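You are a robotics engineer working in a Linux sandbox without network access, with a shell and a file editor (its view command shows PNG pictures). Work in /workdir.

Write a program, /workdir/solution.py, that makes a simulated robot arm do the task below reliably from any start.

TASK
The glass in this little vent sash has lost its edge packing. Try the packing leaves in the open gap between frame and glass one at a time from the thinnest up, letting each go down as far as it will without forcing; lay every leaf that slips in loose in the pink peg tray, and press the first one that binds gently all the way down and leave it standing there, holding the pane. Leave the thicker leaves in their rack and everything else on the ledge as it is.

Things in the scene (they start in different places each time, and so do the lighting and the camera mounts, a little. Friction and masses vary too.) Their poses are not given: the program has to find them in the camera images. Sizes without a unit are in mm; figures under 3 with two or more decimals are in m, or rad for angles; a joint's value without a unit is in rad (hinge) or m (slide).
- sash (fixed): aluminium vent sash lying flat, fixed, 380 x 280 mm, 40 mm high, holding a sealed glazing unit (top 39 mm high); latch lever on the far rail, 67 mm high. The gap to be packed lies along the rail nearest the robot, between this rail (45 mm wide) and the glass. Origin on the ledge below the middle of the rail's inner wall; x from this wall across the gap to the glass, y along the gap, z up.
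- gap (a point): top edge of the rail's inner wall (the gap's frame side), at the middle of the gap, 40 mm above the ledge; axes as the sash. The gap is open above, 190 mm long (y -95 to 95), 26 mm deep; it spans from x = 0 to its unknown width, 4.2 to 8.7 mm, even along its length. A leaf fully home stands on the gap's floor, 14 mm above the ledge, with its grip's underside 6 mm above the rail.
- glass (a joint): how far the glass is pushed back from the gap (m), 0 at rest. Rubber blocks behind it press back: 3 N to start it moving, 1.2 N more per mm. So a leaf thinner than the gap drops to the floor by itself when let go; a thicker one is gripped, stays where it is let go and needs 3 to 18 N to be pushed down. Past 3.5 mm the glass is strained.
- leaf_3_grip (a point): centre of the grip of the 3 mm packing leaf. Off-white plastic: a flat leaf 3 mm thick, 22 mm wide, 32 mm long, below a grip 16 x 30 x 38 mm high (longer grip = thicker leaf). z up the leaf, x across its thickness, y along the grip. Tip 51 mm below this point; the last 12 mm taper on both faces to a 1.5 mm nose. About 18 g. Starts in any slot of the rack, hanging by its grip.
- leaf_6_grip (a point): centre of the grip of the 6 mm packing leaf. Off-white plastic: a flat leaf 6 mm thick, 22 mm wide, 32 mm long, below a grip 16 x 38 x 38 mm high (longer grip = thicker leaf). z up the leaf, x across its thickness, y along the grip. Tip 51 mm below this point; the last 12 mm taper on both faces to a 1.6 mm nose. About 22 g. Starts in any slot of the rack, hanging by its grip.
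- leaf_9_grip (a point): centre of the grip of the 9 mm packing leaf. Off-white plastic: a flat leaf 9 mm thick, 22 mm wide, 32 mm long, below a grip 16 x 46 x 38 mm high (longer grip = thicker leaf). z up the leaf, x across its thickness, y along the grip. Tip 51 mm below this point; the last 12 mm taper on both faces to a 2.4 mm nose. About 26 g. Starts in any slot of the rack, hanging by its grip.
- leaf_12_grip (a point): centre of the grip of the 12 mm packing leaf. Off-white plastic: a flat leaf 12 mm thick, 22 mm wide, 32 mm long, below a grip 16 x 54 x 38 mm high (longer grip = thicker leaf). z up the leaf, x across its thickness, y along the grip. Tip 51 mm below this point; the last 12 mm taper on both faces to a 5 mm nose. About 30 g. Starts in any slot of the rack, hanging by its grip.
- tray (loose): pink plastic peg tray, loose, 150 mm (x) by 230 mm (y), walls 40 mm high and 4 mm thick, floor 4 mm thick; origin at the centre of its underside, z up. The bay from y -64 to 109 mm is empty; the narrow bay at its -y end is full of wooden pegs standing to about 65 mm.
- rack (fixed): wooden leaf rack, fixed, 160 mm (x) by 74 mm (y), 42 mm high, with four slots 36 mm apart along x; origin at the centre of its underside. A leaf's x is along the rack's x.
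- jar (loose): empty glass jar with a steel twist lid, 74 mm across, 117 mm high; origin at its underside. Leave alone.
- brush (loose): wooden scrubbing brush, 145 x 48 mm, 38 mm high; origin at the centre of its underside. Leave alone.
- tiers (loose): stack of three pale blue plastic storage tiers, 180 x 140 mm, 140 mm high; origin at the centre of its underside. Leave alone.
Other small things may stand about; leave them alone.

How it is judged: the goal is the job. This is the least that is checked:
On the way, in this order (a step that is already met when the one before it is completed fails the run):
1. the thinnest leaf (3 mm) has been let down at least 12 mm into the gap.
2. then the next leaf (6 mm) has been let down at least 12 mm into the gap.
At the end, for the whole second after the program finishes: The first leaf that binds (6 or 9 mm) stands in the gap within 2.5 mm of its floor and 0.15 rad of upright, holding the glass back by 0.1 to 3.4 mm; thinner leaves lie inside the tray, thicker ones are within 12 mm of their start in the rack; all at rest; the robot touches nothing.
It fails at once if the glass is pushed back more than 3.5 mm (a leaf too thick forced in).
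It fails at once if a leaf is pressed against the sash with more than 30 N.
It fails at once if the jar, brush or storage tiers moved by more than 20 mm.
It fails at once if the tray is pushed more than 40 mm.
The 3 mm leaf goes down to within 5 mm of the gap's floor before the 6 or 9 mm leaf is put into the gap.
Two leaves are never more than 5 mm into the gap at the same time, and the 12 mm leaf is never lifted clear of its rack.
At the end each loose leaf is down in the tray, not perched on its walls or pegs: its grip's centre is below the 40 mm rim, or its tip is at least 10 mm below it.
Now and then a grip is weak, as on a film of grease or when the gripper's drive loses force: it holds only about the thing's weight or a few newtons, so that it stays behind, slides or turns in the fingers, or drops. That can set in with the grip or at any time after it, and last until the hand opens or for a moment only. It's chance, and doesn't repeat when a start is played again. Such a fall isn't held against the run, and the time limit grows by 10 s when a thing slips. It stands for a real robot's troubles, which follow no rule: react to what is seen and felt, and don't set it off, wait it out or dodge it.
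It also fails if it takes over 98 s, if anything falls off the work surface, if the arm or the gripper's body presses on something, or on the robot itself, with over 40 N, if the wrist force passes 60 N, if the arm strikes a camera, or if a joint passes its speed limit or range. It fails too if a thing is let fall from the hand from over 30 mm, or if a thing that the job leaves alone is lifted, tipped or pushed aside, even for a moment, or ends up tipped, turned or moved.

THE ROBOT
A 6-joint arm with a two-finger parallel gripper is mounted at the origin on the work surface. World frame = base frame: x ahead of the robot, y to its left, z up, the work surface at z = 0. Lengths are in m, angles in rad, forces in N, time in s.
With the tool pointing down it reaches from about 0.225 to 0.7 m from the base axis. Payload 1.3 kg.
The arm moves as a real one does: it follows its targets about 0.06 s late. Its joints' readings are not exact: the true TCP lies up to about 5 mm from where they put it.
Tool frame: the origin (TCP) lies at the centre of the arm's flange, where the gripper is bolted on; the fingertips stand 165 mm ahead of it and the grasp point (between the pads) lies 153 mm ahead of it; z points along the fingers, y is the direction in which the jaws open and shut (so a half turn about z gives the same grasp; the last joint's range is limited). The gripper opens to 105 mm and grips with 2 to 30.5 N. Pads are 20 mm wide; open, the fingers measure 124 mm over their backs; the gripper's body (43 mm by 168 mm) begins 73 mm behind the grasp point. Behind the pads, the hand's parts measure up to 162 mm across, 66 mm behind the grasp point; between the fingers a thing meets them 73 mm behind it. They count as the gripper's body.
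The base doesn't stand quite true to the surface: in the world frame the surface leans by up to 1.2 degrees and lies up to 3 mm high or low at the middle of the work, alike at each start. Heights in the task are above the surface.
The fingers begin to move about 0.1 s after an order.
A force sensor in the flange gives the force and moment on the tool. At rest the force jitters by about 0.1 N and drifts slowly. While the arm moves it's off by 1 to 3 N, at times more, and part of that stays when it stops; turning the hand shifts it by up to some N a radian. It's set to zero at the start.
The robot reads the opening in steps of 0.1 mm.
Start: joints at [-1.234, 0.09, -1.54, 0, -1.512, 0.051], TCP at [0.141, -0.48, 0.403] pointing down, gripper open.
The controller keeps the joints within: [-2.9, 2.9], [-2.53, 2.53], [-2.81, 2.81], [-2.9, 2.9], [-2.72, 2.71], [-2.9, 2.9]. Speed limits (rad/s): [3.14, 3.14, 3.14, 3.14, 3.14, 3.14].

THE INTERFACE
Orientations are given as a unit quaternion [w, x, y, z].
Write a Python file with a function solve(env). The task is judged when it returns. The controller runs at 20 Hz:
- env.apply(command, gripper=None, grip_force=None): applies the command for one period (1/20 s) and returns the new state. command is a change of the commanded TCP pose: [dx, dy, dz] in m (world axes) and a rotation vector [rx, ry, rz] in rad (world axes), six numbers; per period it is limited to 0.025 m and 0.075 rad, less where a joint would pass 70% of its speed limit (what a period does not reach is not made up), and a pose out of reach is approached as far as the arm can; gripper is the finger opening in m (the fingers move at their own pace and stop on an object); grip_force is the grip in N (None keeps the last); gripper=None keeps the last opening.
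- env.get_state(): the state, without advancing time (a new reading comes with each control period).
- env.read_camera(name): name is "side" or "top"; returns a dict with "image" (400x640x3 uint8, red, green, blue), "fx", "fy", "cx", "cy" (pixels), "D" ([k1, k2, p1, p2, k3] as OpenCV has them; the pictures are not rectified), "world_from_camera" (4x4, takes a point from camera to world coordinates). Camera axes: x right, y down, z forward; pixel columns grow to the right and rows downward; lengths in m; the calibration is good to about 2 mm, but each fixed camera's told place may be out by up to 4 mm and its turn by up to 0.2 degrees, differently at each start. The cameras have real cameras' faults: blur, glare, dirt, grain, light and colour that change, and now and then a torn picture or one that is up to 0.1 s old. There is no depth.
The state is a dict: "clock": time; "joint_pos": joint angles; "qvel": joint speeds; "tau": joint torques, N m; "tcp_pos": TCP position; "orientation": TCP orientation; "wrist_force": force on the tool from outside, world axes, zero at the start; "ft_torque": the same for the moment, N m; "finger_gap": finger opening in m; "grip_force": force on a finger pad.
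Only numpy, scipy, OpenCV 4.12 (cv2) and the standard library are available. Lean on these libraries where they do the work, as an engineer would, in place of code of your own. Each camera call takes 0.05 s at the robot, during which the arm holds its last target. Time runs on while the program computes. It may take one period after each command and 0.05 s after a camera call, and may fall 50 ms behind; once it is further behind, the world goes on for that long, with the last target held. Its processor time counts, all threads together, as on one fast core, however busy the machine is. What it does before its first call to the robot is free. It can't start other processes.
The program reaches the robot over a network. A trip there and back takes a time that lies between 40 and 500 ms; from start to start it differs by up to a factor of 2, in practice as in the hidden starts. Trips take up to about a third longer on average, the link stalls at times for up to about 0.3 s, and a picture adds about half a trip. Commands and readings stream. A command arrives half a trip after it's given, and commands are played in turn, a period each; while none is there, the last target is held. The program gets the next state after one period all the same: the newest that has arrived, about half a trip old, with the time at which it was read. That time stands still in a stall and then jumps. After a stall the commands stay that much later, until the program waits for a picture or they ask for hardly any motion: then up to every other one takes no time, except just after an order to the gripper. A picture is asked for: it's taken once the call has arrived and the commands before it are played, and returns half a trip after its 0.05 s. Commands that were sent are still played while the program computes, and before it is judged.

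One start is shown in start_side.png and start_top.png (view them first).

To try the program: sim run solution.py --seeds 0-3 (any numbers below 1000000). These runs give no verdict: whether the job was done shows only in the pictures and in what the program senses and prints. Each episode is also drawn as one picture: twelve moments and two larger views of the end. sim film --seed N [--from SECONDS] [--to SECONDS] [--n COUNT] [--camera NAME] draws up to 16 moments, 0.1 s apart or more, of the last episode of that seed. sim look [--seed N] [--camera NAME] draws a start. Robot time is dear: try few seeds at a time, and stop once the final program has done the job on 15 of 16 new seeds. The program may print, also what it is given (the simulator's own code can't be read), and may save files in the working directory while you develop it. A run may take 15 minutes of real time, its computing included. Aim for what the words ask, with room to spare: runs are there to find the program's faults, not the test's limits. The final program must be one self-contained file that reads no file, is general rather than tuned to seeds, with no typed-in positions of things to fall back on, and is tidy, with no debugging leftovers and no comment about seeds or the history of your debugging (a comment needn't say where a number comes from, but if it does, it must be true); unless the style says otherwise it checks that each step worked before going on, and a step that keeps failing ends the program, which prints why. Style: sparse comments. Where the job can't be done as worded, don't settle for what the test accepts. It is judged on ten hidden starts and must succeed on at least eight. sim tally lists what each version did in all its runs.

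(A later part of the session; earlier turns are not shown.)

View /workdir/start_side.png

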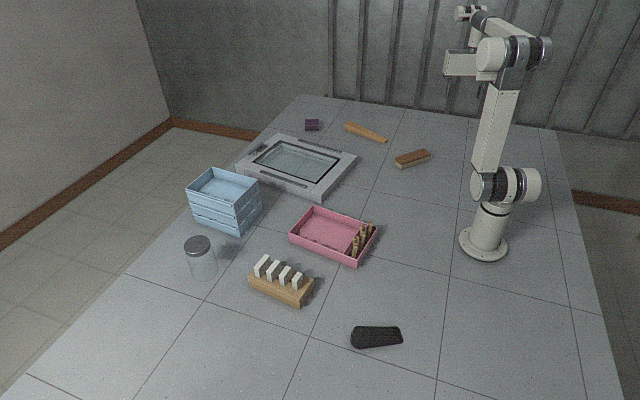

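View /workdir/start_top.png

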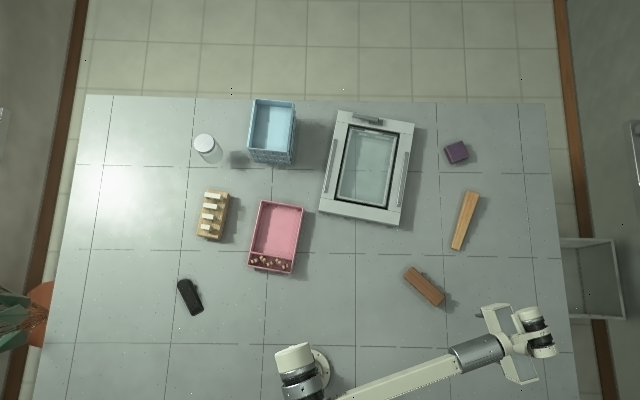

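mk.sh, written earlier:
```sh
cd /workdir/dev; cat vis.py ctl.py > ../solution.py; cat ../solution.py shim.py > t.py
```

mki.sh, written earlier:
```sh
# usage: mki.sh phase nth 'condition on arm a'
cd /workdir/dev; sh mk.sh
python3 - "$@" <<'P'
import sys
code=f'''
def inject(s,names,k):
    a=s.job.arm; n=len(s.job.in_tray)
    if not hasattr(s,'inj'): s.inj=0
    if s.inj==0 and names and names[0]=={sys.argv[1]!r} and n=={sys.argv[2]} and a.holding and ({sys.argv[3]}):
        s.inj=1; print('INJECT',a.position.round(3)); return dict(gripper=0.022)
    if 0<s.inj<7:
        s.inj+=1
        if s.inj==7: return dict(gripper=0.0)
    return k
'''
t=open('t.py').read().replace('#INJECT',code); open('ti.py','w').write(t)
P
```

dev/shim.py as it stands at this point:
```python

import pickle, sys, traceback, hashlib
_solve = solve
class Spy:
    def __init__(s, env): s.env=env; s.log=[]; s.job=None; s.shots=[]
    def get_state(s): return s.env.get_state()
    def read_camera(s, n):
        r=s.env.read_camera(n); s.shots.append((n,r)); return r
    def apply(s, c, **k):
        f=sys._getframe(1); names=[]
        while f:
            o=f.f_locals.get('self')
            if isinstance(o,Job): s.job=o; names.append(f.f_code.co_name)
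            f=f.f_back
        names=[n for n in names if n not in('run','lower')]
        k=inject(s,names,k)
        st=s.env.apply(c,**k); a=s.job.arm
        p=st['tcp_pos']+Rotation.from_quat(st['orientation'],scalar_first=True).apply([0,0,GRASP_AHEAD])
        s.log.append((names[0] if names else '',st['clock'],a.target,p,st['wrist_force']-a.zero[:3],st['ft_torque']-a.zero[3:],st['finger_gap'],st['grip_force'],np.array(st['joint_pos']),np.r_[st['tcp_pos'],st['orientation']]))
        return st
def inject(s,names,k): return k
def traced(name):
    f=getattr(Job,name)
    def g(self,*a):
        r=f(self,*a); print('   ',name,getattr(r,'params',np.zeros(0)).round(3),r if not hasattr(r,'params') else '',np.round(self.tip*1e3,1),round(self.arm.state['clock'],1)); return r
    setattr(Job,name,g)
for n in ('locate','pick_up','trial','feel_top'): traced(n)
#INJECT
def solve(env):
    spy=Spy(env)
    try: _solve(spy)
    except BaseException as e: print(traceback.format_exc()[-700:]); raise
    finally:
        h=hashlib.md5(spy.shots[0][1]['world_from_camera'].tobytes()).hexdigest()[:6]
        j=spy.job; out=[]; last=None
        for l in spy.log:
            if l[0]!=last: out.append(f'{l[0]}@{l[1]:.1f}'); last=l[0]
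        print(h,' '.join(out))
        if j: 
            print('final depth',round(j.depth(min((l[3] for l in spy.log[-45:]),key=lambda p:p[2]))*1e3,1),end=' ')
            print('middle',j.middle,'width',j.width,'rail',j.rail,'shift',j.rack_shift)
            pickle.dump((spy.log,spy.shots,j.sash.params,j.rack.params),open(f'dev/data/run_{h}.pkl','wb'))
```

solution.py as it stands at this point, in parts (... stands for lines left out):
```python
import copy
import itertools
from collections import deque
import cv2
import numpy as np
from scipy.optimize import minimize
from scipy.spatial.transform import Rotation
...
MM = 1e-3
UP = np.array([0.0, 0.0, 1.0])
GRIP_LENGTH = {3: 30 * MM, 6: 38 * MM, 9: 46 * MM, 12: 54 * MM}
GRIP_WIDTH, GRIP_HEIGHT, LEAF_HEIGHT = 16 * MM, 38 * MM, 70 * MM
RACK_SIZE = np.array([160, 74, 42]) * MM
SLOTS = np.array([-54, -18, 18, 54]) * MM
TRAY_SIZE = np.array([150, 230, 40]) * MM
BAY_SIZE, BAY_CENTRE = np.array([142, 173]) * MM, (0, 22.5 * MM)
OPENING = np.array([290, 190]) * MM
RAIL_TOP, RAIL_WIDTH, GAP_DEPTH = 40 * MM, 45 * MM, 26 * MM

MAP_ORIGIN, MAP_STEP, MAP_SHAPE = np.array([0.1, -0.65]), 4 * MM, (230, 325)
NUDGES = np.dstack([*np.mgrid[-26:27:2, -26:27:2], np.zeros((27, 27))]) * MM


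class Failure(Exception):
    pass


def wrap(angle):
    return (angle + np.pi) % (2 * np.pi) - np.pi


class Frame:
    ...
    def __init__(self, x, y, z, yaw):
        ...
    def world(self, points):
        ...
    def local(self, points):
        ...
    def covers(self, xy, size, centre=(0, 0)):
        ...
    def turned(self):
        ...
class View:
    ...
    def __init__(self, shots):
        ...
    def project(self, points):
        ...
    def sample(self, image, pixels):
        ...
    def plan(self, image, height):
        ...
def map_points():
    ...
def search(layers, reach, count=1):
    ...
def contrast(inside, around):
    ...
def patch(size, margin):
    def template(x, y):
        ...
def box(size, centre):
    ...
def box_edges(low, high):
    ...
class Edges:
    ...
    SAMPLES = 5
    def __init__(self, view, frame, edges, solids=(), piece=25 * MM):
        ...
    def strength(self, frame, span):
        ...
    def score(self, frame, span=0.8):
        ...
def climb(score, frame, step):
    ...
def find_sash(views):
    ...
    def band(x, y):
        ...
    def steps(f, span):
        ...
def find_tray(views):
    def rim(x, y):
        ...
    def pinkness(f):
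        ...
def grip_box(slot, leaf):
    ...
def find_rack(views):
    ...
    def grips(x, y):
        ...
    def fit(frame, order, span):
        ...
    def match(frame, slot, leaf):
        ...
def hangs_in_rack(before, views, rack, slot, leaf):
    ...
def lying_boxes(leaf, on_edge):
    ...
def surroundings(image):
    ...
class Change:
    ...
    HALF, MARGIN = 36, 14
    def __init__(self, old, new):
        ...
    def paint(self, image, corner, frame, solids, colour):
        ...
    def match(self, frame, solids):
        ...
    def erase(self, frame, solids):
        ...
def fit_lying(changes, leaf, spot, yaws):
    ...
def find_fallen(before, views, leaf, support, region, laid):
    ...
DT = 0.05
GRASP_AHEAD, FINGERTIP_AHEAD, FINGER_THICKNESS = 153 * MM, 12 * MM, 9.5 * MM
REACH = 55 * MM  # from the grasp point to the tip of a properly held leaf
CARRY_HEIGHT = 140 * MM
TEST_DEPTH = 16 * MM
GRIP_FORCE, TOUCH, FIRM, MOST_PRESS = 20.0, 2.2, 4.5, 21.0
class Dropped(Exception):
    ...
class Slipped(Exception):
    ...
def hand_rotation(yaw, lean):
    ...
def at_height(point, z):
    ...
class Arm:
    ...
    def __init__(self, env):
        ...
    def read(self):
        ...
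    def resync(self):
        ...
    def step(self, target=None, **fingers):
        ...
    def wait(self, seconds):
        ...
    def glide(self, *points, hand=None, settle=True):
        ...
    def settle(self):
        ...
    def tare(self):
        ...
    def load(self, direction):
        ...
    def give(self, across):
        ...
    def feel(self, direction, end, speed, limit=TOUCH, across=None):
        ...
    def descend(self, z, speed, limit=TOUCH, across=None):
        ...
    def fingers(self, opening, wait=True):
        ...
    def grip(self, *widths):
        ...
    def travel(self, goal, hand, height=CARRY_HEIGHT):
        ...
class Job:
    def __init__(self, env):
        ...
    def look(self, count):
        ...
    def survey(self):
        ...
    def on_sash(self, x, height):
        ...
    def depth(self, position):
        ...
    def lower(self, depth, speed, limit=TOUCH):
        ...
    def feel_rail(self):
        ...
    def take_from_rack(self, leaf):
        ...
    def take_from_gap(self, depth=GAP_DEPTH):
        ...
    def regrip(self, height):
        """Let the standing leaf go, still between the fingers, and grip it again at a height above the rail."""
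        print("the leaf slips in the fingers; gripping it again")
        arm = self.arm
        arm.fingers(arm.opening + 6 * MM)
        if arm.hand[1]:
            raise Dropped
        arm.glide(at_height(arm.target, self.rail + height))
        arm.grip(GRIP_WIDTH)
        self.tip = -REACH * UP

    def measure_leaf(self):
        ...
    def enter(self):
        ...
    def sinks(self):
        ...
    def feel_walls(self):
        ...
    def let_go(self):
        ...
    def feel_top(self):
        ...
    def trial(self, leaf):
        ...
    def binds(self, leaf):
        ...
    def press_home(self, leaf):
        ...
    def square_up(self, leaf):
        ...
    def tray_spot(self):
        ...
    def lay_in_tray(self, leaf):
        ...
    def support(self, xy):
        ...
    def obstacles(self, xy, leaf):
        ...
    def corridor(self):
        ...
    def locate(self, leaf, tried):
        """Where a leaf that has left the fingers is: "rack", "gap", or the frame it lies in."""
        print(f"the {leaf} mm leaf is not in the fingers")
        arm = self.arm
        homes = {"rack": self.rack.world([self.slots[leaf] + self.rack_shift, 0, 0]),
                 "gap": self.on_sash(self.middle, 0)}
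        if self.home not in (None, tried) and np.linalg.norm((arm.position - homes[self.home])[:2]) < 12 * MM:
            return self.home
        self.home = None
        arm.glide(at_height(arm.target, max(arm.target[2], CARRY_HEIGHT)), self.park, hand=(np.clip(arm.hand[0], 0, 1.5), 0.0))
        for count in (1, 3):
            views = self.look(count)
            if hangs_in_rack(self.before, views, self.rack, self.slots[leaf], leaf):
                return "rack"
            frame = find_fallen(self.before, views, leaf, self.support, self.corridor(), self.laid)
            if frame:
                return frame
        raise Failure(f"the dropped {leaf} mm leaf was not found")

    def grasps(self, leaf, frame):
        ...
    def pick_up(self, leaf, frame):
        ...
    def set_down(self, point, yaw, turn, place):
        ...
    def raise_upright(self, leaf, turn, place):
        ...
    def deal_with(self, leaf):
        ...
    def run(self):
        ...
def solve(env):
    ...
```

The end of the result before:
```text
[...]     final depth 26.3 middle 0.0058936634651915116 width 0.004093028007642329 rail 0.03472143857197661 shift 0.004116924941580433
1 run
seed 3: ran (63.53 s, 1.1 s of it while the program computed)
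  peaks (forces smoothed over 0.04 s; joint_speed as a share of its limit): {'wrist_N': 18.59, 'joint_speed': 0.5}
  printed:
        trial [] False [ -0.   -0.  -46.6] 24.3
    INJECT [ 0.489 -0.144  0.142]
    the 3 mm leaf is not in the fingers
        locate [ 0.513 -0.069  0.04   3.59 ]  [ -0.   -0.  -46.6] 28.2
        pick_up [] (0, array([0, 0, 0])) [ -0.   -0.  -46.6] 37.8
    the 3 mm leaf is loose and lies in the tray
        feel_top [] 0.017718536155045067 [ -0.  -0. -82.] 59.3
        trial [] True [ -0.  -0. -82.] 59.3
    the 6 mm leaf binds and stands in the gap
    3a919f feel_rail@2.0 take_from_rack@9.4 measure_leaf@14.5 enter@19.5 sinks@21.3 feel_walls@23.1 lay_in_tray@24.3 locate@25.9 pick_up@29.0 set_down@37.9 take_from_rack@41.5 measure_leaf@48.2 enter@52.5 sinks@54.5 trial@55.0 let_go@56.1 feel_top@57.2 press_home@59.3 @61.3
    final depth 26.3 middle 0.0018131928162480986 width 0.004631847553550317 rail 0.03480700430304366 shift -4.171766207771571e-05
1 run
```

```bash
cd /workdir/dev; sh mki.sh measure_leaf 0 'a.position[1]<0.3 and a.position[1]<0.22'; cat >> ti.py <<'E'
_g=Job.grasps
Job.grasps=lambda s,l,f:sorted(_g(s,l,f),key=lambda w:-w[0])
_p=Job.press_home
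def ph(s,l): _p(s,l); s.square_up(l); _p(s,l)
Job.press_home=ph
E
cd ..; sim run dev/ti.py --seeds 5 | grep -v drawn
cd dev; sh mki.sh lay_in_tray 0 'True'; cat >> ti.py <<'E'
_i=inject
def inject(s,names,k):
    k=_i(s,names,k)
    if names[:1]==['sinks'] and len(s.job.laid)==1 and not hasattr(s,'w'): s.w=1; print('WEAK'); return dict(grip_force=2.0)
    return k
E
cd ..; sim run dev/ti.py --seeds 1 | grep -v drawn
```

```text
seed 5: ran (81.03 s, 1.32 s of it while the program computed)
  peaks (forces smoothed over 0.04 s; joint_speed as a share of its limit): {'wrist_N': 17.62, 'joint_speed': 0.69}
  printed:
    INJECT [0.473 0.213 0.139]
    the 3 mm leaf is not in the fingers
        locate [ 4.510e-01 -7.600e-02 -2.000e-03  4.346e+00]  [ -0.  -0. -55.] 17.7
        pick_up [] (1.5707963267948966, array([ 0.   , -0.016,  0.   ])) [ -0.  -0. -55.] 24.2
        trial [] False [ -0.  -0. -55.] 48.7
    the 3 mm leaf is loose and lies in the tray
        feel_top [] 0.01729066020963982 [ -0.  -0. -82.] 68.0
        trial [] True [ -0.  -0. -82.] 68.0
        feel_top [] None [ -0.  -0. -82.] 78.2
    the 6 mm leaf binds and stands in the gap
    77cf1a feel_rail@2.1 take_from_rack@9.7 measure_leaf@14.6 locate@16.5 pick_up@18.7 set_down@24.3 raise_upright@29.2 measure_leaf@36.1 enter@38.5 trial@40.4 let_go@41.6 take_from_gap@44.7 sinks@47.3 feel_walls@47.7 lay_in_tray@48.8 take_from_rack@52.8 measure_leaf@57.1 enter@61.4 sinks@63.3 trial@63.8 let_go@65.0 feel_top@66.1 press_home@68.1 square_up@70.3 feel_top@76.5 press_home@78.2 @79.0
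    final depth 26.1 middle 0.001878548486974795 width 0.004253732420232722 rail 0.03514957347250135 shift 0.0002891191419649927
1 run
seed 1: ran (50.98 s, 0.71 s of it while the program computed)
  peaks (forces smoothed over 0.04 s; joint_speed as a share of its limit): {'wrist_N': 18.75, 'joint_speed': 0.49}
  printed:
        trial [] False [ -0.   -0.  -55.2] 23.9
    INJECT [ 0.514 -0.133  0.068]
    the 3 mm leaf is not in the fingers
        locate [] gap [ -0.   -0.  -55.2] 24.6
    the 3 mm leaf is loose and lies in the tray
    WEAK
        feel_top [] 0.017212122545777947 [ -0.  -0. -82.] 46.8
        trial [] True [ -0.  -0. -82.] 46.8
    the 6 mm leaf binds and stands in the gap
    cfbb6e feel_rail@2.1 take_from_rack@9.9 measure_leaf@14.7 enter@18.9 sinks@20.8 feel_walls@22.5 lay_in_tray@24.0 take_from_gap@24.6 lay_in_tray@27.6 take_from_rack@31.6 measure_leaf@35.6 enter@40.0 sinks@42.0 trial@42.7 let_go@43.6 feel_top@44.7 press_home@46.9 @48.9
    final depth 26.3 middle 0.005092349335634482 width 0.00551589145237752 rail 0.035221485020858714 shift 0.0026670598998094555
1 run
```

```bash
cd /workdir/dev; python3 - <<'E'
s=open('ctl.py').read()
def rep(a,b):
    global s
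    assert a in s,a
    s=s.replace(a,b)
rep("arm.fingers(arm.opening + 6 * MM)","arm.fingers(arm.opening + 10 * MM)")
rep('''            if hangs_in_rack(self.before, views, self.rack, self.slots[leaf], leaf):
                return "rack"
            frame = find_fallen(self.before, views, leaf, self.support, self.corridor(), self.laid)
            if frame:
                return frame
''','''            hangs = hangs_in_rack(self.before, views, self.rack, self.slots[leaf], leaf)
            if hangs and tried != "rack":
                return "rack"
            frame = find_fallen(self.before, views, leaf, self.support, self.corridor(), self.laid)
            if frame or hangs:
                return frame or "rack"
''')
open('ctl.py','w').write(s)
E
sh mk.sh; cp t.py ti.py; cat >> ti.py <<'E'
_d=Arm.descend; _s=Job.sinks; n={'d':0,'s':0}
def d(s,z,v,limit=TOUCH,across=None):
    r=_d(s,z,v,limit,across)
    if limit==FIRM and s.holding:
        n['d']+=1
        if n['d']==1: return None
    return r
def sk(s):
    r=_s(s); n['s']+=1
    if n['s'] in (1,3): raise Slipped
    return r
Arm.descend=d; Job.sinks=sk
E
cd ..; sim run dev/ti.py --seeds 5 | grep -v drawn; sed -n 385,1000p solution.py
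```

```text
seed 5: ran (63.22 s, 0.73 s of it while the program computed)
  peaks (forces smoothed over 0.04 s; joint_speed as a share of its limit): {'wrist_N': 15.42, 'joint_speed': 0.55}
  printed:
    the leaf slips in the fingers; gripping it again
    the leaf slips in the fingers; gripping it again
        trial [] False [ -0.   -0.  -62.6] 33.1
    the 3 mm leaf is loose and lies in the tray
    the leaf slips in the fingers; gripping it again
        feel_top [] 0.017072282015326706 [ -0.  -0. -82.] 58.8
        trial [] True [ -0.  -0. -82.] 58.8
    the 6 mm leaf binds and stands in the gap
    77cf1a feel_rail@2.0 take_from_rack@9.6 measure_leaf@14.4 regrip@18.8 measure_leaf@19.8 enter@21.9 sinks@23.8 regrip@25.6 measure_leaf@26.9 enter@28.4 sinks@30.3 feel_walls@32.0 lay_in_tray@33.1 take_from_rack@37.0 measure_leaf@41.1 enter@45.7 sinks@47.7 regrip@48.2 measure_leaf@49.3 enter@51.9 sinks@53.7 trial@54.4 let_go@55.8 feel_top@56.9 press_home@58.9 @61.1
    final depth 26.4 middle 0.0020335482256642855 width 0.004355713524310736 rail 0.03514061654509955 shift 0.0003015909833518071
1 run
REACH = 55 * MM  # from the grasp point to the tip of a properly held leaf
CARRY_HEIGHT = 140 * MM
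TEST_DEPTH = 16 * MM
GRIP_FORCE, TOUCH, FIRM, MOST_PRESS = 20.0, 2.2, 4.5, 21.0


class Dropped(Exception):
    pass


class Slipped(Exception):
    pass


def hand_rotation(yaw, lean):
    """The hand pointing down with its jaws along the heading yaw, then leant about the jaws' axis."""
    return Rotation.from_euler("ZX", [yaw, lean]) * Rotation.from_matrix([[0, -1, 0], [-1, 0, 0], [0, 0, -1]])


def at_height(point, z):
    return np.array([point[0], point[1], z])


class Arm:
    """Moves the grasp point; target and hand (yaw, lean) are the commanded pose."""

    def __init__(self, env):
        self.env = env
        self.state = env.get_state()
        self.wrenches, self.track = deque(maxlen=4), deque(maxlen=3)
        self.zero = np.zeros(6)
        self.loads = []
        self.holding, self.fresh = False, True
        self.hand = np.zeros(2)
        self.read()
        self.resync()

    def read(self):
        self.orientation = Rotation.from_quat(self.state["orientation"], scalar_first=True)
        self.position = self.state["tcp_pos"] + self.orientation.apply([0, 0, GRASP_AHEAD])
        self.opening = self.state["finger_gap"]
        self.wrenches.append(np.r_[self.state["wrist_force"], self.state["ft_torque"]])
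        self.track.append(self.position)

    def resync(self):
        """Take the measured pose as the commanded one."""
        self.target, self.rotation = self.position, self.orientation
        yaw, lean, _ = (self.orientation * hand_rotation(0, 0).inv()).as_euler("ZXY")
        self.hand = np.array([self.hand[0] + wrap(yaw - self.hand[0]), lean])

    def step(self, target=None, **fingers):
        target = self.target if target is None else target
        rotation = hand_rotation(*self.hand)
        shift = target - self.target - GRASP_AHEAD * (rotation.apply(UP) - self.rotation.apply(UP))
        clock = self.state["clock"]
        self.state = self.env.apply(np.r_[shift, (rotation * self.rotation.inv()).as_rotvec()], **fingers)
        self.target, self.rotation = target, rotation
        self.fresh = self.state["clock"] > clock
        if self.fresh:
            self.read()
        if self.holding and self.opening < 12 * MM:
            self.holding = False
            raise Dropped

    def wait(self, seconds):
        for _ in range(round(seconds / DT)):
            self.step()

    def glide(self, *points, hand=None, settle=True):
        """A smooth path with rounded corners; the hand turns during the second leg, or the only one."""
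        start, first = self.target, self.hand
        turn = np.zeros(2) if hand is None else np.asarray(hand) - first
        legs = np.diff([start, *points], axis=0)
        lengths = np.linalg.norm(legs, axis=1)
        times = np.maximum.reduce([lengths / 0.29, np.sqrt(lengths / 0.35), np.full(len(legs), DT)])
        turning = min(1, len(legs) - 1)
        swing = (lengths[turning] + GRASP_AHEAD * abs(turn[1])) / 0.29
        wrist = (2 * lengths[turning] + np.abs(turn).sum()) / 1.15
        times[turning] = max(times[turning], swing, wrist, np.linalg.norm(turn) / 0.92)
        begins = np.r_[0, np.cumsum(times[:-1] - 0.4 * np.minimum(times[:-1], times[1:]))]
        for t in np.arange(DT, begins[-1] + times[-1] + DT, DT):
            done = (1 - np.cos(np.pi * np.clip((t - begins) / times, 0, 1))) / 2
            self.hand = first + done[turning] * turn
            self.step(start + done @ legs)
        self.hand = first if hand is None else np.array(hand)
        if settle:
            self.settle()

    def settle(self):
        for _ in range(3):
            for i in range(30):
                self.step()
                error = np.abs(self.target - self.position) / [3 * MM, 3 * MM, 6 * MM]
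                near = error.max() < 1 and (self.rotation * self.orientation.inv()).magnitude() < 0.02
                if i >= 3 and near and np.linalg.norm(self.track[-1] - self.track[0]) < 1.2 * MM:
                    return
            target, hand = self.target, self.hand
            self.resync()
            self.glide(target, hand=hand, settle=False)
        raise Failure("the arm does not reach its target")

    def tare(self):
        self.zero = np.median(self.wrenches, axis=0)

    def load(self, direction):
        """The force against moving in a direction. Sideways, the wrist's moment is the steadier measure."""
        force, moment = np.split(self.wrenches[-1] - self.zero, 2)
        if abs(direction[2]) > 0.5:
            return -force @ direction
        lever = self.orientation.apply([0, 0, GRASP_AHEAD]) - REACH * UP
        return -(moment @ np.cross(UP, direction) + force[2] * lever @ direction) / lever[2]

    def give(self, across):
        """A small step away from a sideways load."""
        load = self.load(across)
        return -across * np.sign(load) * np.clip(abs(load) - 0.3, 0, 4) * 0.07 * MM

    def feel(self, direction, end, speed, limit=TOUCH, across=None):
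        """Advance until the load passes the limit and return where it did, or None on passing end."""
        contact, count, errors = None, 0, []
        self.loads = []
        for _ in range(int((abs((end - self.position) @ direction) / speed + 7) / DT)):
            shift = np.zeros(3)
            if self.fresh:
                load = self.load(direction)
                self.loads.append(load)
                if across is not None:
                    shift = self.give(across)
                if load > limit:
                    contact, count = (contact if count else self.position), count + 1
                    if count == 3 or load > limit + 3:
                        break
                elif (end - self.position) @ direction < 0:
                    return None
                else:
                    count = 0
                    errors.append(self.position - self.target)
                    if -errors[-1] @ direction < 0.15 * speed + (3 + 0.4 * max(load, 0)) * MM:
                        shift = shift + direction * speed * DT * np.clip(1.25 - load / 12, 0.3, 1)
            self.step(self.target + shift)
        else:
            contact = self.position
        if across is None and len(errors) > 20:
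            # A sideways error that lasts through a long approach is an error in the tally of commands.
            drift = np.median(errors[-8:], axis=0)
            self.target = self.target + drift - direction * (drift @ direction)
        self.step(contact - 0.5 * MM * direction)
        return contact

    def descend(self, z, speed, limit=TOUCH, across=None):
        return self.feel(-UP, z * UP, speed, limit, across)

    def fingers(self, opening, wait=True):
        self.holding = False
        self.step(gripper=opening, grip_force=GRIP_FORCE)
        for _ in range(30 * wait):
            if abs(self.opening - opening) < 1.5 * MM:
                break
            self.step()

    def grip(self, *widths):
        """Close on a thing of one of these widths, giving way along the jaws' axis."""
        across = np.array([np.cos(self.hand[0]), np.sin(self.hand[0]), 0])
        self.tare()
        self.step(gripper=0.0, grip_force=GRIP_FORCE)
        steady = 0
        for _ in range(40):
            before = self.opening
            self.step(self.target + self.fresh * self.give(across))
            stopped = abs(self.opening - before) < 0.15 * MM and self.state["grip_force"] > 0.05
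            steady = steady + self.fresh if stopped else 0
            if self.opening < 8 * MM or (steady >= 2 and abs(self.load(across)) < 1.5):
                break
        if min(abs(self.opening - width) for width in widths) > 2 * MM:
            self.fingers(self.opening + 10 * MM)
            raise Dropped
        self.holding = True

    def travel(self, goal, hand, height=CARRY_HEIGHT):
        top = max(height, goal[2])
        self.glide(at_height(self.target, max(top, self.target[2])), at_height(goal, top), goal, hand=hand)


class Job:
    def __init__(self, env):
        self.env = env
        self.survey()
        self.arm = Arm(env)
        self.park = at_height((self.arm.position + self.sash.origin) / 2, 0.22)
        self.upright = (self.sash.yaw, 0.0)
        self.along_tray = self.tray.yaw % np.pi - np.pi / 2
        self.rail = RAIL_TOP
        self.seen_to_felt = np.zeros(3)
        self.middle, self.width = 2.1 * MM, None
        self.rack_shift, self.rack_known = 0.0, False
        self.tip = -REACH * UP
        self.home = None  # "rack" or "gap" while the leaf would stay there if it slipped
        self.laid = {}

    def look(self, count):
        return [View([self.env.read_camera(name) for _ in range(count)]) for name in ("top", "side")]

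    def survey(self):
        for tries_left in (2, 1, 0):
            try:
                self.before = self.look(3)
                self.sash, self.tray = find_sash(self.before), find_tray(self.before)
                self.rack, self.slots = find_rack(self.before)
                return
            except Failure:
                if not tries_left:
                    raise

    def on_sash(self, x, height):
        """The point x across the gap and at a height above the rail."""
        return at_height(self.sash.world([x, 0, 0]), self.rail + height)

    def depth(self, position):
        return self.rail - (position + self.tip)[2]

    def lower(self, depth, speed, limit=TOUCH):
        """Lower the tip towards a depth in the gap; returns the depth at which it meets the limit, or None."""
        contact = self.arm.descend(self.rail - depth - self.tip[2], speed, limit, self.sash.x)
        return None if contact is None else self.depth(contact)

    def feel_rail(self):
        """Touch the rail's top and outer wall with the shut fingers, to tie the pictures to the arm."""
        arm = self.arm
        arm.fingers(0.0, wait=False)
        above = self.on_sash(-RAIL_WIDTH / 2, FINGERTIP_AHEAD + 14 * MM)
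        arm.travel(above, self.upright, 110 * MM)
        arm.wait(0.25)
        arm.resync()
        arm.hand = np.array(self.upright)
        arm.tare()
        top = arm.descend(above[2] - 32 * MM, 15 * MM, FIRM)
        if top is None:
            raise Failure("the rail's top was not felt where it was seen")
        self.rail = top[2] - FINGERTIP_AHEAD
        wall = -RAIL_WIDTH - FINGER_THICKNESS
        beside = self.on_sash(wall - 15 * MM, FINGERTIP_AHEAD + 4 * MM)
        arm.travel(beside, self.upright, beside[2] + 8 * MM)
        arm.tare()
        if arm.descend(self.rail + 1 * MM, 35 * MM, 3.5) is not None:
            raise Failure("there is no room beside the rail")
        arm.settle()
        arm.tare()
        side = arm.feel(self.sash.x, self.on_sash(wall + 15 * MM, 0), 13 * MM, 1.0)
        if side is None:
            raise Failure("the rail's wall was not felt where it was seen")
        arm.glide(side - 3 * MM * self.sash.x, settle=False)
        error = self.sash.local(side)[0] - wall
        self.middle += error
        self.seen_to_felt = error * self.sash.x
        self.rack_shift = self.seen_to_felt @ self.rack.x

    def take_from_rack(self, leaf):
        arm, rack = self.arm, self.rack
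        height = RACK_SIZE[2] + GRIP_HEIGHT - LEAF_HEIGHT + REACH + (self.rail - RAIL_TOP) / 2
        self.home = "rack"
        hand = ((rack.yaw + np.pi / 2) % np.pi - np.pi / 2, 0.0)
        for shift in np.array([0, 4, -4] if self.rack_known else [0, 5, -5, 10, -10]) * MM:
            above = at_height(rack.world([self.slots[leaf] + self.rack_shift + shift, 0, 0]), height + 37 * MM)
            arm.travel(above, hand, above[2] + (shift == 0) * 15 * MM)
            arm.fingers(26 * MM)
            arm.tare()
            if arm.descend(height + 8 * MM, 28 * MM, 3.0) is None:
                arm.glide(at_height(above, height))
                arm.grip(GRIP_WIDTH)
                self.rack_shift = rack.local(arm.target)[0] - self.slots[leaf]
                self.rack_known, self.tip = True, -REACH * UP
                return
        raise Dropped

    def take_from_gap(self, depth=GAP_DEPTH):
        arm = self.arm
        above = self.on_sash(self.middle, LEAF_HEIGHT - depth + FINGERTIP_AHEAD + 8 * MM)
        self.home = "gap"
        arm.fingers(60 * MM, wait=False)
        arm.travel(above, self.upright, above[2])
        arm.tare()
        goal = self.on_sash(self.middle, REACH - depth)
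        if arm.descend(goal[2] + 8 * MM, 30 * MM, 3.5) is not None:
            raise Dropped
        arm.glide(goal)
        arm.grip(GRIP_WIDTH)
        self.tip = -REACH * UP

    def regrip(self, height):
        """Let the standing leaf go, still between the fingers, and grip it again at a height above the rail."""
        print("the leaf slips in the fingers; gripping it again")
        arm = self.arm
        arm.fingers(arm.opening + 10 * MM)
        if arm.hand[1]:
            raise Dropped
        arm.glide(at_height(arm.target, self.rail + height))
        arm.grip(GRIP_WIDTH)
        self.tip = -REACH * UP

    def measure_leaf(self):
        """Stand the leaf on the rail, to learn how far it sticks out and that it is firmly held."""
        arm = self.arm
        for _ in range(3):
            above = self.on_sash(self.middle - 12 * MM, 20 * MM) - self.tip
            far = np.linalg.norm((above - arm.target)[:2]) > 80 * MM
            arm.travel(above, (arm.hand if arm.hand[1] else self.upright), CARRY_HEIGHT if far else 0)
            self.home = None
            arm.tare()
            contact = arm.descend(self.rail - self.tip[2] - 11 * MM, 14 * MM, FIRM)
            if contact is not None and 44 * MM < contact[2] - self.rail < 67 * MM:
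                self.tip = at_height(self.tip, self.rail - contact[2])
                return
            self.regrip(REACH)
        raise Failure("the leaf keeps slipping in the fingers")

    def enter(self):
        """Tap where the gap most likely is until the nose goes in. The glass lies 1 mm below the rail."""
        arm = self.arm
        places = self.middle + np.arange(-12, 12, 0.2) * MM
        belief = np.exp(-0.5 * ((places - self.middle) / ((4 if arm.hand[1] else 2) * MM)) ** 2)
        for _ in range(8):
            x = places[np.convolve(belief, np.ones(11), "same").argmax()]
            above = self.on_sash(x, 12 * MM) - self.tip
            arm.glide(at_height(arm.target, above[2]), above)
            arm.tare()
            depth = self.lower(5 * MM, 15 * MM)
            if depth is None or depth > 3.5 * MM:
                self.home = "gap"
                return
            offset = places - self.sash.local(arm.target + self.tip)[0]
            likely = (offset < 0) == (depth > 0.5 * MM)
            belief *= np.where(np.abs(offset) < 1.2 * MM, 0.02, np.where(likely, 1, 0.15))
        raise Failure("the gap was not found")

    def sinks(self):
        """Let the leaf down without forcing; tells whether it reaches the floor."""
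        depth = self.lower(GAP_DEPTH + 3 * MM, 13 * MM, TOUCH + 0.4)
        if depth is None:
            raise Slipped
        return depth > GAP_DEPTH - 2.5 * MM

    def feel_walls(self):
        """Find the gap's middle and width with the thinnest leaf."""
        arm, across = self.arm, self.sash.x
        arm.glide(arm.target + 7 * MM * UP)
        walls = [arm.feel(way, arm.position + 9 * MM * way, 8 * MM, 0.7) for way in (-across, across)]
        if any(wall is None for wall in walls):
            raise Slipped
        near, far = (self.sash.local(wall)[0] for wall in walls)
        self.middle, self.width = (near + far) / 2, far - near + 3 * MM
        arm.glide(at_height(self.on_sash(self.middle, 0), arm.target[2]), settle=False)

    def let_go(self):
        """Release the leaf in the gap and bring the upright hand over it."""
        arm = self.arm
        arm.fingers(arm.opening + 16 * MM)
        above = self.on_sash(self.middle, LEAF_HEIGHT + FINGERTIP_AHEAD)
        if arm.hand[1]:
            arm.travel(above, self.upright, above[2] + 10 * MM)
        else:
            arm.glide(above)

    def feel_top(self):
        """The depth at which the released leaf has stayed, or None if it has dropped."""
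        self.arm.fingers(0.0)
        self.arm.tare()
        self.tip = -(LEAF_HEIGHT + FINGERTIP_AHEAD) * UP
        return self.lower(GAP_DEPTH - 4.5 * MM, 16 * MM)

    def trial(self, leaf):
        """Tells whether the held leaf binds. If so it is left standing part way in, if not it is held."""
        arm = self.arm
        self.measure_leaf()
        self.enter()
        if not arm.hand[1] and self.sinks():
            if leaf == 3:
                self.feel_walls()
                return False
            if np.median(arm.loads[-12:]) < 1.3 and self.width > leaf * MM:
                return False
        for _ in range(3):
            if self.depth(arm.position) > TEST_DEPTH + 1 * MM:
                arm.glide(at_height(arm.target, self.rail - TEST_DEPTH - self.tip[2]))
            elif self.lower(TEST_DEPTH - 0.5 * MM, 8 * MM, 8.0 if leaf == 3 else MOST_PRESS) is not None:
                raise Slipped
            self.let_go()
            depth = None if leaf == 3 else self.feel_top()
            if depth is None:
                self.take_from_gap()
                if not self.sinks():
                    raise Slipped
                if leaf == 3:
                    self.feel_walls()
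                return False
            if depth > 13 * MM:
                return True
            self.take_from_gap(depth)
        raise Failure(f"the {leaf} mm leaf does not go far enough into the gap")

    def binds(self, leaf):
        """The trial's verdict; one at odds with the gap's measured width has to come twice."""
        doubted = False
        for _ in range(4):
            try:
                verdict = self.trial(leaf)
                play = min(self.width, 8.5 * MM) - leaf * MM
                if doubted or leaf == 3 or abs(play) < 0.4 * MM or verdict == (play < 0):
                    return verdict
                doubted = True
                if verdict:
                    self.take_from_gap(TEST_DEPTH)
            except Slipped:
                self.regrip(REACH - 18 * MM)
            self.tip = -(REACH - 9 * MM) * UP
        raise Failure(f"the {leaf} mm leaf cannot be let down into the gap")

    def press_home(self, leaf):
        """Press on the leaf's top with the shut fingers until it stands square on the floor."""
        arm = self.arm
        for attempt in range(3):
            self.lower(GAP_DEPTH - 4 * MM, 8 * MM, MOST_PRESS)
            limit = min(max(*arm.loads[-8:], 3.0) + 4.0 + 2 * attempt, MOST_PRESS)
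            depth = self.lower(GAP_DEPTH + 3 * MM, 7 * MM, limit)
            if depth is not None and abs(depth - GAP_DEPTH) < 1.2 * MM:
                return
            if attempt == 1:
                self.square_up(leaf)
        raise Failure(f"the {leaf} mm leaf does not stand on the gap's floor")

    def square_up(self, leaf):
        """Set a crooked leaf upright by pinching the ends of its grip."""
        arm = self.arm
        above = self.on_sash(self.middle, LEAF_HEIGHT + FINGERTIP_AHEAD - 10 * MM)
        arm.glide(above, settle=False)
        arm.fingers(GRIP_LENGTH[leaf] + 40 * MM, wait=False)
        arm.travel(self.on_sash(self.middle, REACH - GAP_DEPTH), (self.sash.yaw + np.pi / 2, 0.0), above[2])
        arm.grip(GRIP_LENGTH[leaf])
        arm.fingers(GRIP_LENGTH[leaf] + 20 * MM)
        arm.travel(above, self.upright, above[2])
        self.feel_top()

    def tray_spot(self):
        spots = [self.tray.world([0, y, 4 * MM]) + self.seen_to_felt for y in (62 * MM, 16 * MM)]
        return max(spots, key=lambda s: min((np.linalg.norm((s - p.origin)[:2]) for p in self.laid.values()), default=0))

    def lay_in_tray(self, leaf):
        """Lean the leaf well over, rest its tip on the tray's floor and let go."""
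        arm, spot = self.arm, self.tray_spot()
        yaw = self.along_tray
        away = np.array([-np.sin(yaw), np.cos(yaw), 0]) @ (spot - self.sash.origin)
        arm.travel(at_height(spot, 68 * MM), (yaw, np.sign(away) * np.radians(50)))
        arm.tare()
        if arm.descend(30 * MM, 20 * MM) is None:
            print("the leaf gives way in the fingers; letting it go just above the tray's floor")
        arm.fingers(26 * MM)
        self.laid[leaf] = Frame(*spot, yaw + np.pi * (away > 0))

    def support(self, xy):
        """The height of what a fallen leaf would lie on."""
        return np.max([4 * MM * self.tray.covers(xy, TRAY_SIZE),
                       RACK_SIZE[2] * self.rack.covers(xy, RACK_SIZE),
                       RAIL_TOP * self.sash.covers(xy, OPENING + 2 * RAIL_WIDTH, (OPENING[0] / 2, 0))], axis=0)

    def obstacles(self, xy, leaf):
        """The height of what the fingers would land on while picking up a leaf."""
        walls = self.tray.covers(xy, TRAY_SIZE) & ~self.tray.covers(xy, BAY_SIZE, BAY_CENTRE)
        grips = [(RACK_SIZE[2] + GRIP_HEIGHT) * self.rack.covers(xy, (GRIP_WIDTH, GRIP_LENGTH[other]), (slot, 0))
                 for other, slot in self.slots.items() if other > leaf]
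        laid = [30 * MM * frame.covers(xy, (24 * MM, LEAF_HEIGHT), (0, -16 * MM)) for frame in self.laid.values()]
        return np.max([self.support(xy), TRAY_SIZE[2] * walls, *grips, *laid], axis=0)

    def corridor(self):
        """The part of the map near the way from the rack to the gap."""
        start, way = self.rack.origin[:2], (self.sash.origin - self.rack.origin)[:2]
        offset = map_points() - start
        along = np.clip(offset @ way / (way @ way), -0.1, 1)
        return np.linalg.norm(offset - along[..., None] * way, axis=2) < 0.17

    def locate(self, leaf, tried):
        """Where a leaf that has left the fingers is: "rack", "gap", or the frame it lies in."""
        print(f"the {leaf} mm leaf is not in the fingers")
        arm = self.arm
        homes = {"rack": self.rack.world([self.slots[leaf] + self.rack_shift, 0, 0]),
                 "gap": self.on_sash(self.middle, 0)}
        if self.home not in (None, tried) and np.linalg.norm((arm.position - homes[self.home])[:2]) < 12 * MM:
            return self.home
        self.home = None
        arm.glide(at_height(arm.target, max(arm.target[2], CARRY_HEIGHT)), self.park, hand=(np.clip(arm.hand[0], 0, 1.5), 0.0))
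        for count in (1, 3):
            views = self.look(count)
            hangs = hangs_in_rack(self.before, views, self.rack, self.slots[leaf], leaf)
            if hangs and tried != "rack":
                return "rack"
            frame = find_fallen(self.before, views, leaf, self.support, self.corridor(), self.laid)
            if frame or hangs:
                return frame or "rack"
        raise Failure(f"the dropped {leaf} mm leaf was not found")

    def grasps(self, leaf, frame):
        """Ways to grip a lying leaf as (turn, place on the leaf, width, room), the freest first."""
        floor, ways = self.support(frame.origin[:2]), []
        for turn, room, shift in itertools.product((0, np.pi / 2), (26 * MM, 12 * MM), (0, -7 * MM, 7 * MM)):
            place = np.array([shift, (GRIP_HEIGHT - LEAF_HEIGHT) / 2, 0] if turn else [0, shift, 0])
            width = LEAF_HEIGHT if turn else GRIP_LENGTH[leaf]
            side = np.linspace(width / 2, (width + room) / 2 + FINGER_THICKNESS + 3 * MM, 10)
            swept = np.dstack(np.meshgrid(np.r_[side, -side], np.linspace(-12, 12, 9) * MM, [0]))
            swept = Frame(*frame.world(place), frame.yaw + turn).world(swept)[..., :2]
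            blocked = np.mean(self.obstacles(swept, leaf) > floor + 8 * MM)
            ways.append((blocked + 0.02 * turn - room + abs(shift), (turn, place, width, room)))
        return [way for _, way in sorted(ways, key=lambda w: w[0])]

    def pick_up(self, leaf, frame):
        """Grip a lying leaf from above; returns the hand's turn and place relative to it."""
        arm = self.arm
        floor = self.support(frame.origin[:2]) + self.rail - RAIL_TOP
        midway = np.arctan2(frame.origin[1], frame.origin[0]) + np.pi / 2
        ways = self.grasps(leaf, frame)
        ways = ways[:1] + [w for w in ways if w[0] != ways[0][0]][:2] + ways[1:3]
        for turn, place, width, room in ways:
            if turn:
                turn = min((turn, -turn), key=lambda t: abs(wrap(frame.yaw + t - midway + 0.3)))
            yaw = midway + np.clip(wrap(frame.yaw + turn - midway), -2.75, 2.75)
            above = at_height(frame.world(place) + self.seen_to_felt, max(floor, 20 * MM) + 56 * MM)
            arm.fingers(width + room, wait=False)
            arm.travel(above, (yaw, 0.0), 115 * MM)
            arm.tare()
            contact = arm.descend(floor + FINGERTIP_AHEAD + 2 * MM, 24 * MM, 2.5)
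            if contact is None or contact[2] - FINGERTIP_AHEAD < floor + 8 * MM:
                arm.glide(at_height(arm.target, arm.position[2] + 1.5 * MM))
                arm.wait(0.2)
                arm.grip(*([LEAF_HEIGHT] if turn else [GRIP_WIDTH, GRIP_LENGTH[leaf]]))
                return turn, place
        raise Dropped

    def set_down(self, point, yaw, turn, place):
        """Put a leaf that was picked up lying down at a point, along yaw or its reverse; returns its frame."""
        arm = self.arm
        options = [y for y in yaw + np.pi * np.arange(2) if -1 < y + turn - yaw < 4]
        frame = Frame(*point, min(options, key=lambda y: abs(y + turn - arm.hand[0])))
        arm.travel(frame.world(place) + 38 * MM * UP, (frame.yaw + turn, 0.0), 115 * MM)
        arm.tare()
        if arm.descend(point[2], 18 * MM) is None:
            raise Failure("nothing was felt under the leaf")
        arm.fingers(arm.opening + 14 * MM)
        return frame

    def raise_upright(self, leaf, turn, place):
        """Lay the leaf on the glass and grip it there aslant, so that a quarter turn brings it upright."""
        arm = self.arm
        frame = self.set_down(self.on_sash(self.middle + 45 * MM, -1 * MM), self.sash.yaw, turn, place)
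        grasp = frame.world([0, 0, 19 * MM])
        if turn:
            arm.glide(arm.target + 55 * MM * UP, settle=False)
            arm.fingers(GRIP_LENGTH[leaf] + 30 * MM, wait=False)
        arm.travel(grasp, (frame.yaw, -np.pi / 4), grasp[2] + (50 if turn else 4) * MM)
        arm.grip(GRIP_WIDTH, GRIP_LENGTH[leaf])
        on_edge = arm.opening < GRIP_WIDTH + 5 * MM
        half = (GRIP_LENGTH[leaf] if on_edge else GRIP_WIDTH) / 2
        tip = frame.world([0, GRIP_HEIGHT / 2 - LEAF_HEIGHT, half]) - at_height(grasp, arm.position[2])
        hand = (frame.yaw if on_edge else self.sash.yaw + np.pi / 2, np.pi / 4)
        self.tip = (hand_rotation(*hand) * arm.rotation.inv()).apply(tip)
        arm.travel(self.on_sash(self.middle - 12 * MM, 20 * MM) - self.tip, hand, 0)

    def deal_with(self, leaf):
        """Try one leaf and put it where it belongs; tells whether it binds."""
        place, loose = "rack", False
        for _ in range(6):
            tried = place
            try:
                if place == "rack":
                    self.take_from_rack(leaf)
                elif place == "gap":
                    self.take_from_gap()
                    self.tip = -(REACH - 8 * MM) * UP
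                elif not loose:
                    self.raise_upright(leaf, *self.pick_up(leaf, place))
                elif self.tray.covers(place.origin[:2], BAY_SIZE - 12 * MM, BAY_CENTRE):
                    self.laid[leaf] = place
                    return False
                else:
                    self.laid[leaf] = self.set_down(self.tray_spot(), self.along_tray, *self.pick_up(leaf, place))
                    return False
                tried = None
                if not loose and self.binds(leaf):
                    self.press_home(leaf)
                    return True
                loose = True
                self.lay_in_tray(leaf)
                return False
            except Dropped:
                place = self.locate(leaf, tried)
        raise Failure(f"the {leaf} mm leaf keeps getting away")

    def run(self):
        self.feel_rail()
        for leaf in (3, 6, 9):
            if self.deal_with(leaf):
                self.arm.glide(self.arm.target + 50 * MM * UP)
                print(f"the {leaf} mm leaf binds and stands in the gap")
                return
            print(f"the {leaf} mm leaf is loose and lies in the tray")
        raise Failure("none of the leaves binds")


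def solve(env):
    try:
        Job(env).run()
    except Failure as failure:
        print(f"stopped: {failure}")
```

```bash
cd /workdir/dev; python3 - <<'E'
s=open('ctl.py').read()
def rep(a,b):
    global s
    assert a in s,a
    s=s.replace(a,b)
rep('''    def measure_leaf(self):''','''    def over_rail(self):
        return at_height(self.on_sash(self.middle - 12 * MM, 0) - self.tip, self.rail + REACH + 20 * MM)

    def measure_leaf(self):''')
rep('''            above = self.on_sash(self.middle - 12 * MM, 20 * MM) - self.tip
''','''            above = self.over_rail()
''')
rep("arm.travel(self.on_sash(self.middle - 12 * MM, 20 * MM) - self.tip, hand, 0)","arm.travel(self.over_rail(), hand, 0)")
rep('''        return max(spots, key=lambda s: min((np.linalg.norm((s - p.origin)[:2]) for p in self.laid.values()), default=0))
''','''        taken = [frame.origin for frame in self.laid.values()]
        return max(spots, key=lambda spot: min((np.linalg.norm((spot - p)[:2]) for p in taken), default=0))
''')
rep('''        arm.glide(at_height(arm.target, max(arm.target[2], CARRY_HEIGHT)), self.park, hand=(np.clip(arm.hand[0], 0, 1.5), 0.0))
''','''        clear = at_height(arm.target, max(arm.target[2], CARRY_HEIGHT))
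        arm.glide(clear, self.park, hand=(np.clip(arm.hand[0], 0, 1.5), 0.0))
''')
a=s.index("    def run(self)")
s=s[:a]+'''    def pack(self):
        self.feel_rail()
        for leaf in (3, 6, 9):
            if self.deal_with(leaf):
                print(f"the {leaf} mm leaf binds and stands on the floor of the {self.width / MM:.1f} mm gap")
                return
            print(f"the {leaf} mm leaf is loose and lies in the tray")
        raise Failure("none of the leaves binds")

    def back_off(self):
        if not self.arm.holding:
            self.arm.glide(self.arm.target + 50 * MM * UP, settle=False)
            self.arm.wait(0.5)


def solve(env):
    job = None
    try:
        job = Job(env)
        job.pack()
    except Failure as failure:
        print(f"stopped: {failure}")
    if job:
        job.back_off()
'''
rep('''class Dropped(Exception):
    pass


class Slipped(Exception):
    pass
''','''class Dropped(Exception):
    """The leaf is not in the fingers."""


class Slipped(Exception):
    """The leaf is in the fingers but not where it was thought to be."""
''')
rep("        self.middle, self.width = 2.1 * MM, None\n","        self.middle, self.width = 2.1 * MM, None  # at first, the middle of the narrowest gap\n")
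rep("        self.tip = -REACH * UP\n        self.home = None  #","        self.tip = -REACH * UP  # the leaf's tip relative to the grasp point\n        self.home = None  #")
rep("        midway = np.arctan2(frame.origin[1], frame.origin[0]) + np.pi / 2\n","        midway = np.arctan2(frame.origin[1], frame.origin[0]) + np.pi / 2  # the yaw that centres the last joint\n")
open('ctl.py','w').write(s)
s=open('vis.py').read()
s='''"""Packs the sash's gap: finds things by fitting their shapes to both cameras, then works by touch."""
'''+s
rep('''class Failure(Exception):
    pass''','''class Failure(Exception):
    """The job cannot go on."""''')
open('vis.py','w').write(s)
E
sed -i "s/not in('run','lower')/not in('pack','lower')/" shim.py; sh mk.sh; cd ..; awk 'length>120' solution.py; sed -n 1,130p solution.py; sim run solution.py --seeds 1000-1007
```

```text
"""Packs the sash's gap: finds things by fitting their shapes to both cameras, then works by touch."""
import copy
import itertools
from collections import deque

import cv2
import numpy as np
from scipy.optimize import minimize
from scipy.spatial.transform import Rotation

cv2.setNumThreads(1)

MM = 1e-3
UP = np.array([0.0, 0.0, 1.0])

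GRIP_LENGTH = {3: 30 * MM, 6: 38 * MM, 9: 46 * MM, 12: 54 * MM}
GRIP_WIDTH, GRIP_HEIGHT, LEAF_HEIGHT = 16 * MM, 38 * MM, 70 * MM
RACK_SIZE = np.array([160, 74, 42]) * MM
SLOTS = np.array([-54, -18, 18, 54]) * MM
TRAY_SIZE = np.array([150, 230, 40]) * MM
BAY_SIZE, BAY_CENTRE = np.array([142, 173]) * MM, (0, 22.5 * MM)
OPENING = np.array([290, 190]) * MM
RAIL_TOP, RAIL_WIDTH, GAP_DEPTH = 40 * MM, 45 * MM, 26 * MM

MAP_ORIGIN, MAP_STEP, MAP_SHAPE = np.array([0.1, -0.65]), 4 * MM, (230, 325)
NUDGES = np.dstack([*np.mgrid[-26:27:2, -26:27:2], np.zeros((27, 27))]) * MM


class Failure(Exception):
    """The job cannot go on."""


def wrap(angle):
    return (angle + np.pi) % (2 * np.pi) - np.pi


class Frame:
    """An upright frame on the ledge."""

    def __init__(self, x, y, z, yaw):
        self.params = np.array([x, y, z, yaw], float)
        self.origin, self.yaw = self.params[:3], yaw
        c, s = np.cos(yaw), np.sin(yaw)
        self.axes = np.array([[c, -s, 0], [s, c, 0], [0, 0, 1]])
        self.x, self.y = self.axes[:, 0], self.axes[:, 1]

    def world(self, points):
        return np.asarray(points) @ self.axes.T + self.origin

    def local(self, points):
        return (np.asarray(points) - self.origin) @ self.axes

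    def covers(self, xy, size, centre=(0, 0)):
        """Whether points of the map lie in a rectangle of this frame."""
        offset = (xy - self.origin[:2]) @ self.axes[:2, :2] - centre
        return (np.abs(offset) < np.array(size[:2]) / 2).all(axis=-1)

    def turned(self):
        return Frame(*self.origin, wrap(self.yaw + np.pi))


class View:
    """A white-balanced picture with its calibration."""

    def __init__(self, shots):
        self.cal = shots[0]
        self.pose = np.asarray(self.cal["world_from_camera"])
        stack = [s["image"] for s in shots]
        if len(stack) == 3:
            a, b, c = stack
            stack = [np.maximum(np.minimum(a, b), np.minimum(np.maximum(a, b), c))]
        image = stack[0].astype(np.float32)
        ledge = np.median(self.plan(image, 0.0)[20:150:4, 60:-60:4].reshape(-1, 3), axis=0)
        self.rgb = cv2.GaussianBlur(image / ledge.astype(np.float32), (0, 0), 0.6)
        r, g, b = cv2.split(self.rgb)
        self.grey = (r + g + b) / 3
        self.wood = np.clip(np.minimum(g - b, 2 * (r - g) + 0.05) / (self.grey + 0.1), 0, 0.2)
        self.pink = np.clip((r - g - 1.5 * np.maximum(g - b, 0)) / (self.grey + 0.1), 0, 0.2)
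        self.features = cv2.merge([np.log(self.grey + 0.2), 1.5 * (r - g) / (self.grey + 0.2),
                                   1.5 * (g - b) / (self.grey + 0.2)])

    def project(self, points):
        q = (points - self.pose[:3, 3]) @ self.pose[:3, :3]
        x, y = q[..., 0] / q[..., 2], q[..., 1] / q[..., 2]
        k1, k2, p1, p2, k3 = self.cal["D"]
        r = np.minimum(x * x + y * y, 1.5)
        radial = 1 + r * (k1 + r * (k2 + r * k3))
        u = x * radial + 2 * p1 * x * y + p2 * (r + 2 * x * x)
        v = y * radial + p1 * (r + 2 * y * y) + 2 * p2 * x * y
        return np.stack([self.cal["fx"] * u + self.cal["cx"], self.cal["fy"] * v + self.cal["cy"]], -1)

    def sample(self, image, pixels):
        pixels = pixels.astype(np.float32)
        return cv2.remap(image, pixels[..., 0], pixels[..., 1], cv2.INTER_LINEAR,
                         borderMode=cv2.BORDER_REPLICATE)

    def plan(self, image, height):
        """The image as a map of the level at the given height; rows are x, columns y."""
        return self.sample(image, self.project(np.dstack([map_points(), np.full(MAP_SHAPE, height)])))


def map_points():
    return np.indices(MAP_SHAPE).transpose(1, 2, 0) * MAP_STEP + MAP_ORIGIN


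def search(layers, reach, count=1):
    """Best frames for a set of (map, template function) pairs, over half a turn."""
    n = int(reach / MAP_STEP)
    gx, gy = np.mgrid[-n:n + 1, -n:n + 1] * MAP_STEP
    yaws = np.arange(-np.pi / 2, np.pi / 2, np.pi / 36)
    scores = []
    for yaw in yaws:
        x, y = gx * np.cos(yaw) + gy * np.sin(yaw), gy * np.cos(yaw) - gx * np.sin(yaw)
        total = 0
        for plan, template in layers:
            kernel = template(np.abs(x), np.abs(y)).astype(np.float32)
            total = total + cv2.filter2D(plan, -1, kernel / kernel[kernel > 0].sum())
        scores.append(total)
    best, turn = np.max(scores, axis=0), np.argmax(scores, axis=0)
    found = []
    for _ in range(count):
        i, j = np.unravel_index(best.argmax(), best.shape)
        found.append(Frame(*(MAP_ORIGIN + np.array([i, j]) * MAP_STEP), 0.0, yaws[turn[i, j]]))
        cv2.circle(best, (int(j), int(i)), n, -1e3, -1)
    return found


def contrast(inside, around):
    ring = around & ~inside
    return inside / inside.sum() - ring / ring.sum()
seed 1000: ran (67.84 s, 0.88 s of it while the program computed)
  peaks (forces smoothed over 0.04 s; joint_speed as a share of its limit): {'wrist_N': 18.6, 'joint_speed': 0.59}
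  printed:
    the 3 mm leaf is loose and lies in the tray
    the 6 mm leaf is loose and lies in the tray
    the 9 mm leaf binds and stands on the floor of the 6.6 mm gap
seed 1001: ran (50.13 s, 0.83 s of it while the program computed)
  peaks (forces smoothed over 0.04 s; joint_speed as a share of its limit): {'wrist_N': 14.14, 'joint_speed': 0.33}
  printed:
    the 3 mm leaf is loose and lies in the tray
    the 6 mm leaf binds and stands on the floor of the 4.8 mm gap
seed 1002: ran (47.02 s, 0.81 s of it while the program computed)
  peaks (forces smoothed over 0.04 s; joint_speed as a share of its limit): {'wrist_N': 14.66, 'joint_speed': 0.57}
  printed:
    the 3 mm leaf is loose and lies in the tray
    the 6 mm leaf binds and stands on the floor of the 5.7 mm gap
seed 1003: ran (66.1 s, 0.86 s of it while the program computed)
  peaks (forces smoothed over 0.04 s; joint_speed as a share of its limit): {'wrist_N': 14.97, 'joint_speed': 0.59}
  printed:
    the 3 mm leaf is loose and lies in the tray
    the 6 mm leaf is loose and lies in the tray
    the 9 mm leaf binds and stands on the floor of the 7.5 mm gap
seed 1004: ran (69.64 s, 0.84 s of it while the program computed)
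  peaks (forces smoothed over 0.04 s; joint_speed as a share of its limit): {'wrist_N': 18.34, 'joint_speed': 0.6}
  printed:
    the 3 mm leaf is loose and lies in the tray
    the 6 mm leaf is loose and lies in the tray
    the 9 mm leaf binds and stands on the floor of the 7.0 mm gap
seed 1005: ran (64.76 s, 0.69 s of it while the program computed)
  peaks (forces smoothed over 0.04 s; joint_speed as a share of its limit): {'wrist_N': 17.75, 'joint_speed': 0.6}
  printed:
    the 3 mm leaf is loose and lies in the tray
    the 6 mm leaf is loose and lies in the tray
    the 9 mm leaf binds and stands on the floor of the 7.8 mm gap
seed 1006: ran (65.13 s, 0.89 s of it while the program computed)
  peaks (forces smoothed over 0.04 s; joint_speed as a share of its limit): {'wrist_N': 16.0, 'joint_speed': 0.43}
  printed:
    the 3 mm leaf is loose and lies in the tray
    the 6 mm leaf is loose and lies in the tray
    the 9 mm leaf binds and stands on the floor of the 7.7 mm gap
seed 1007: ran (64.63 s, 0.89 s of it while the program computed)
  peaks (forces smoothed over 0.04 s; joint_speed as a share of its limit): {'wrist_N': 17.67, 'joint_speed': 0.56}
  printed:
    the 3 mm leaf is loose and lies in the tray
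    the 6 mm leaf is loose and lies in the tray
    the 9 mm leaf binds and stands on the floor of the 6.8 mm gap
seed 1000 drawn, picture: /workdir/pics/film_91_1000.png
seed 1001 drawn, picture: /workdir/pics/film_91_1001.png
seed 1002 drawn, picture: /workdir/pics/film_91_1002.png
seed 1003 drawn, picture: /workdir/pics/film_91_1003.png
seed 1004 drawn, picture: /workdir/pics/film_91_1004.png
seed 1005 drawn, picture: /workdir/pics/film_91_1005.png
seed 1006 drawn, picture: /workdir/pics/film_91_1006.png
seed 1007 drawn, picture: /workdir/pics/film_91_1007.png
8 run
```

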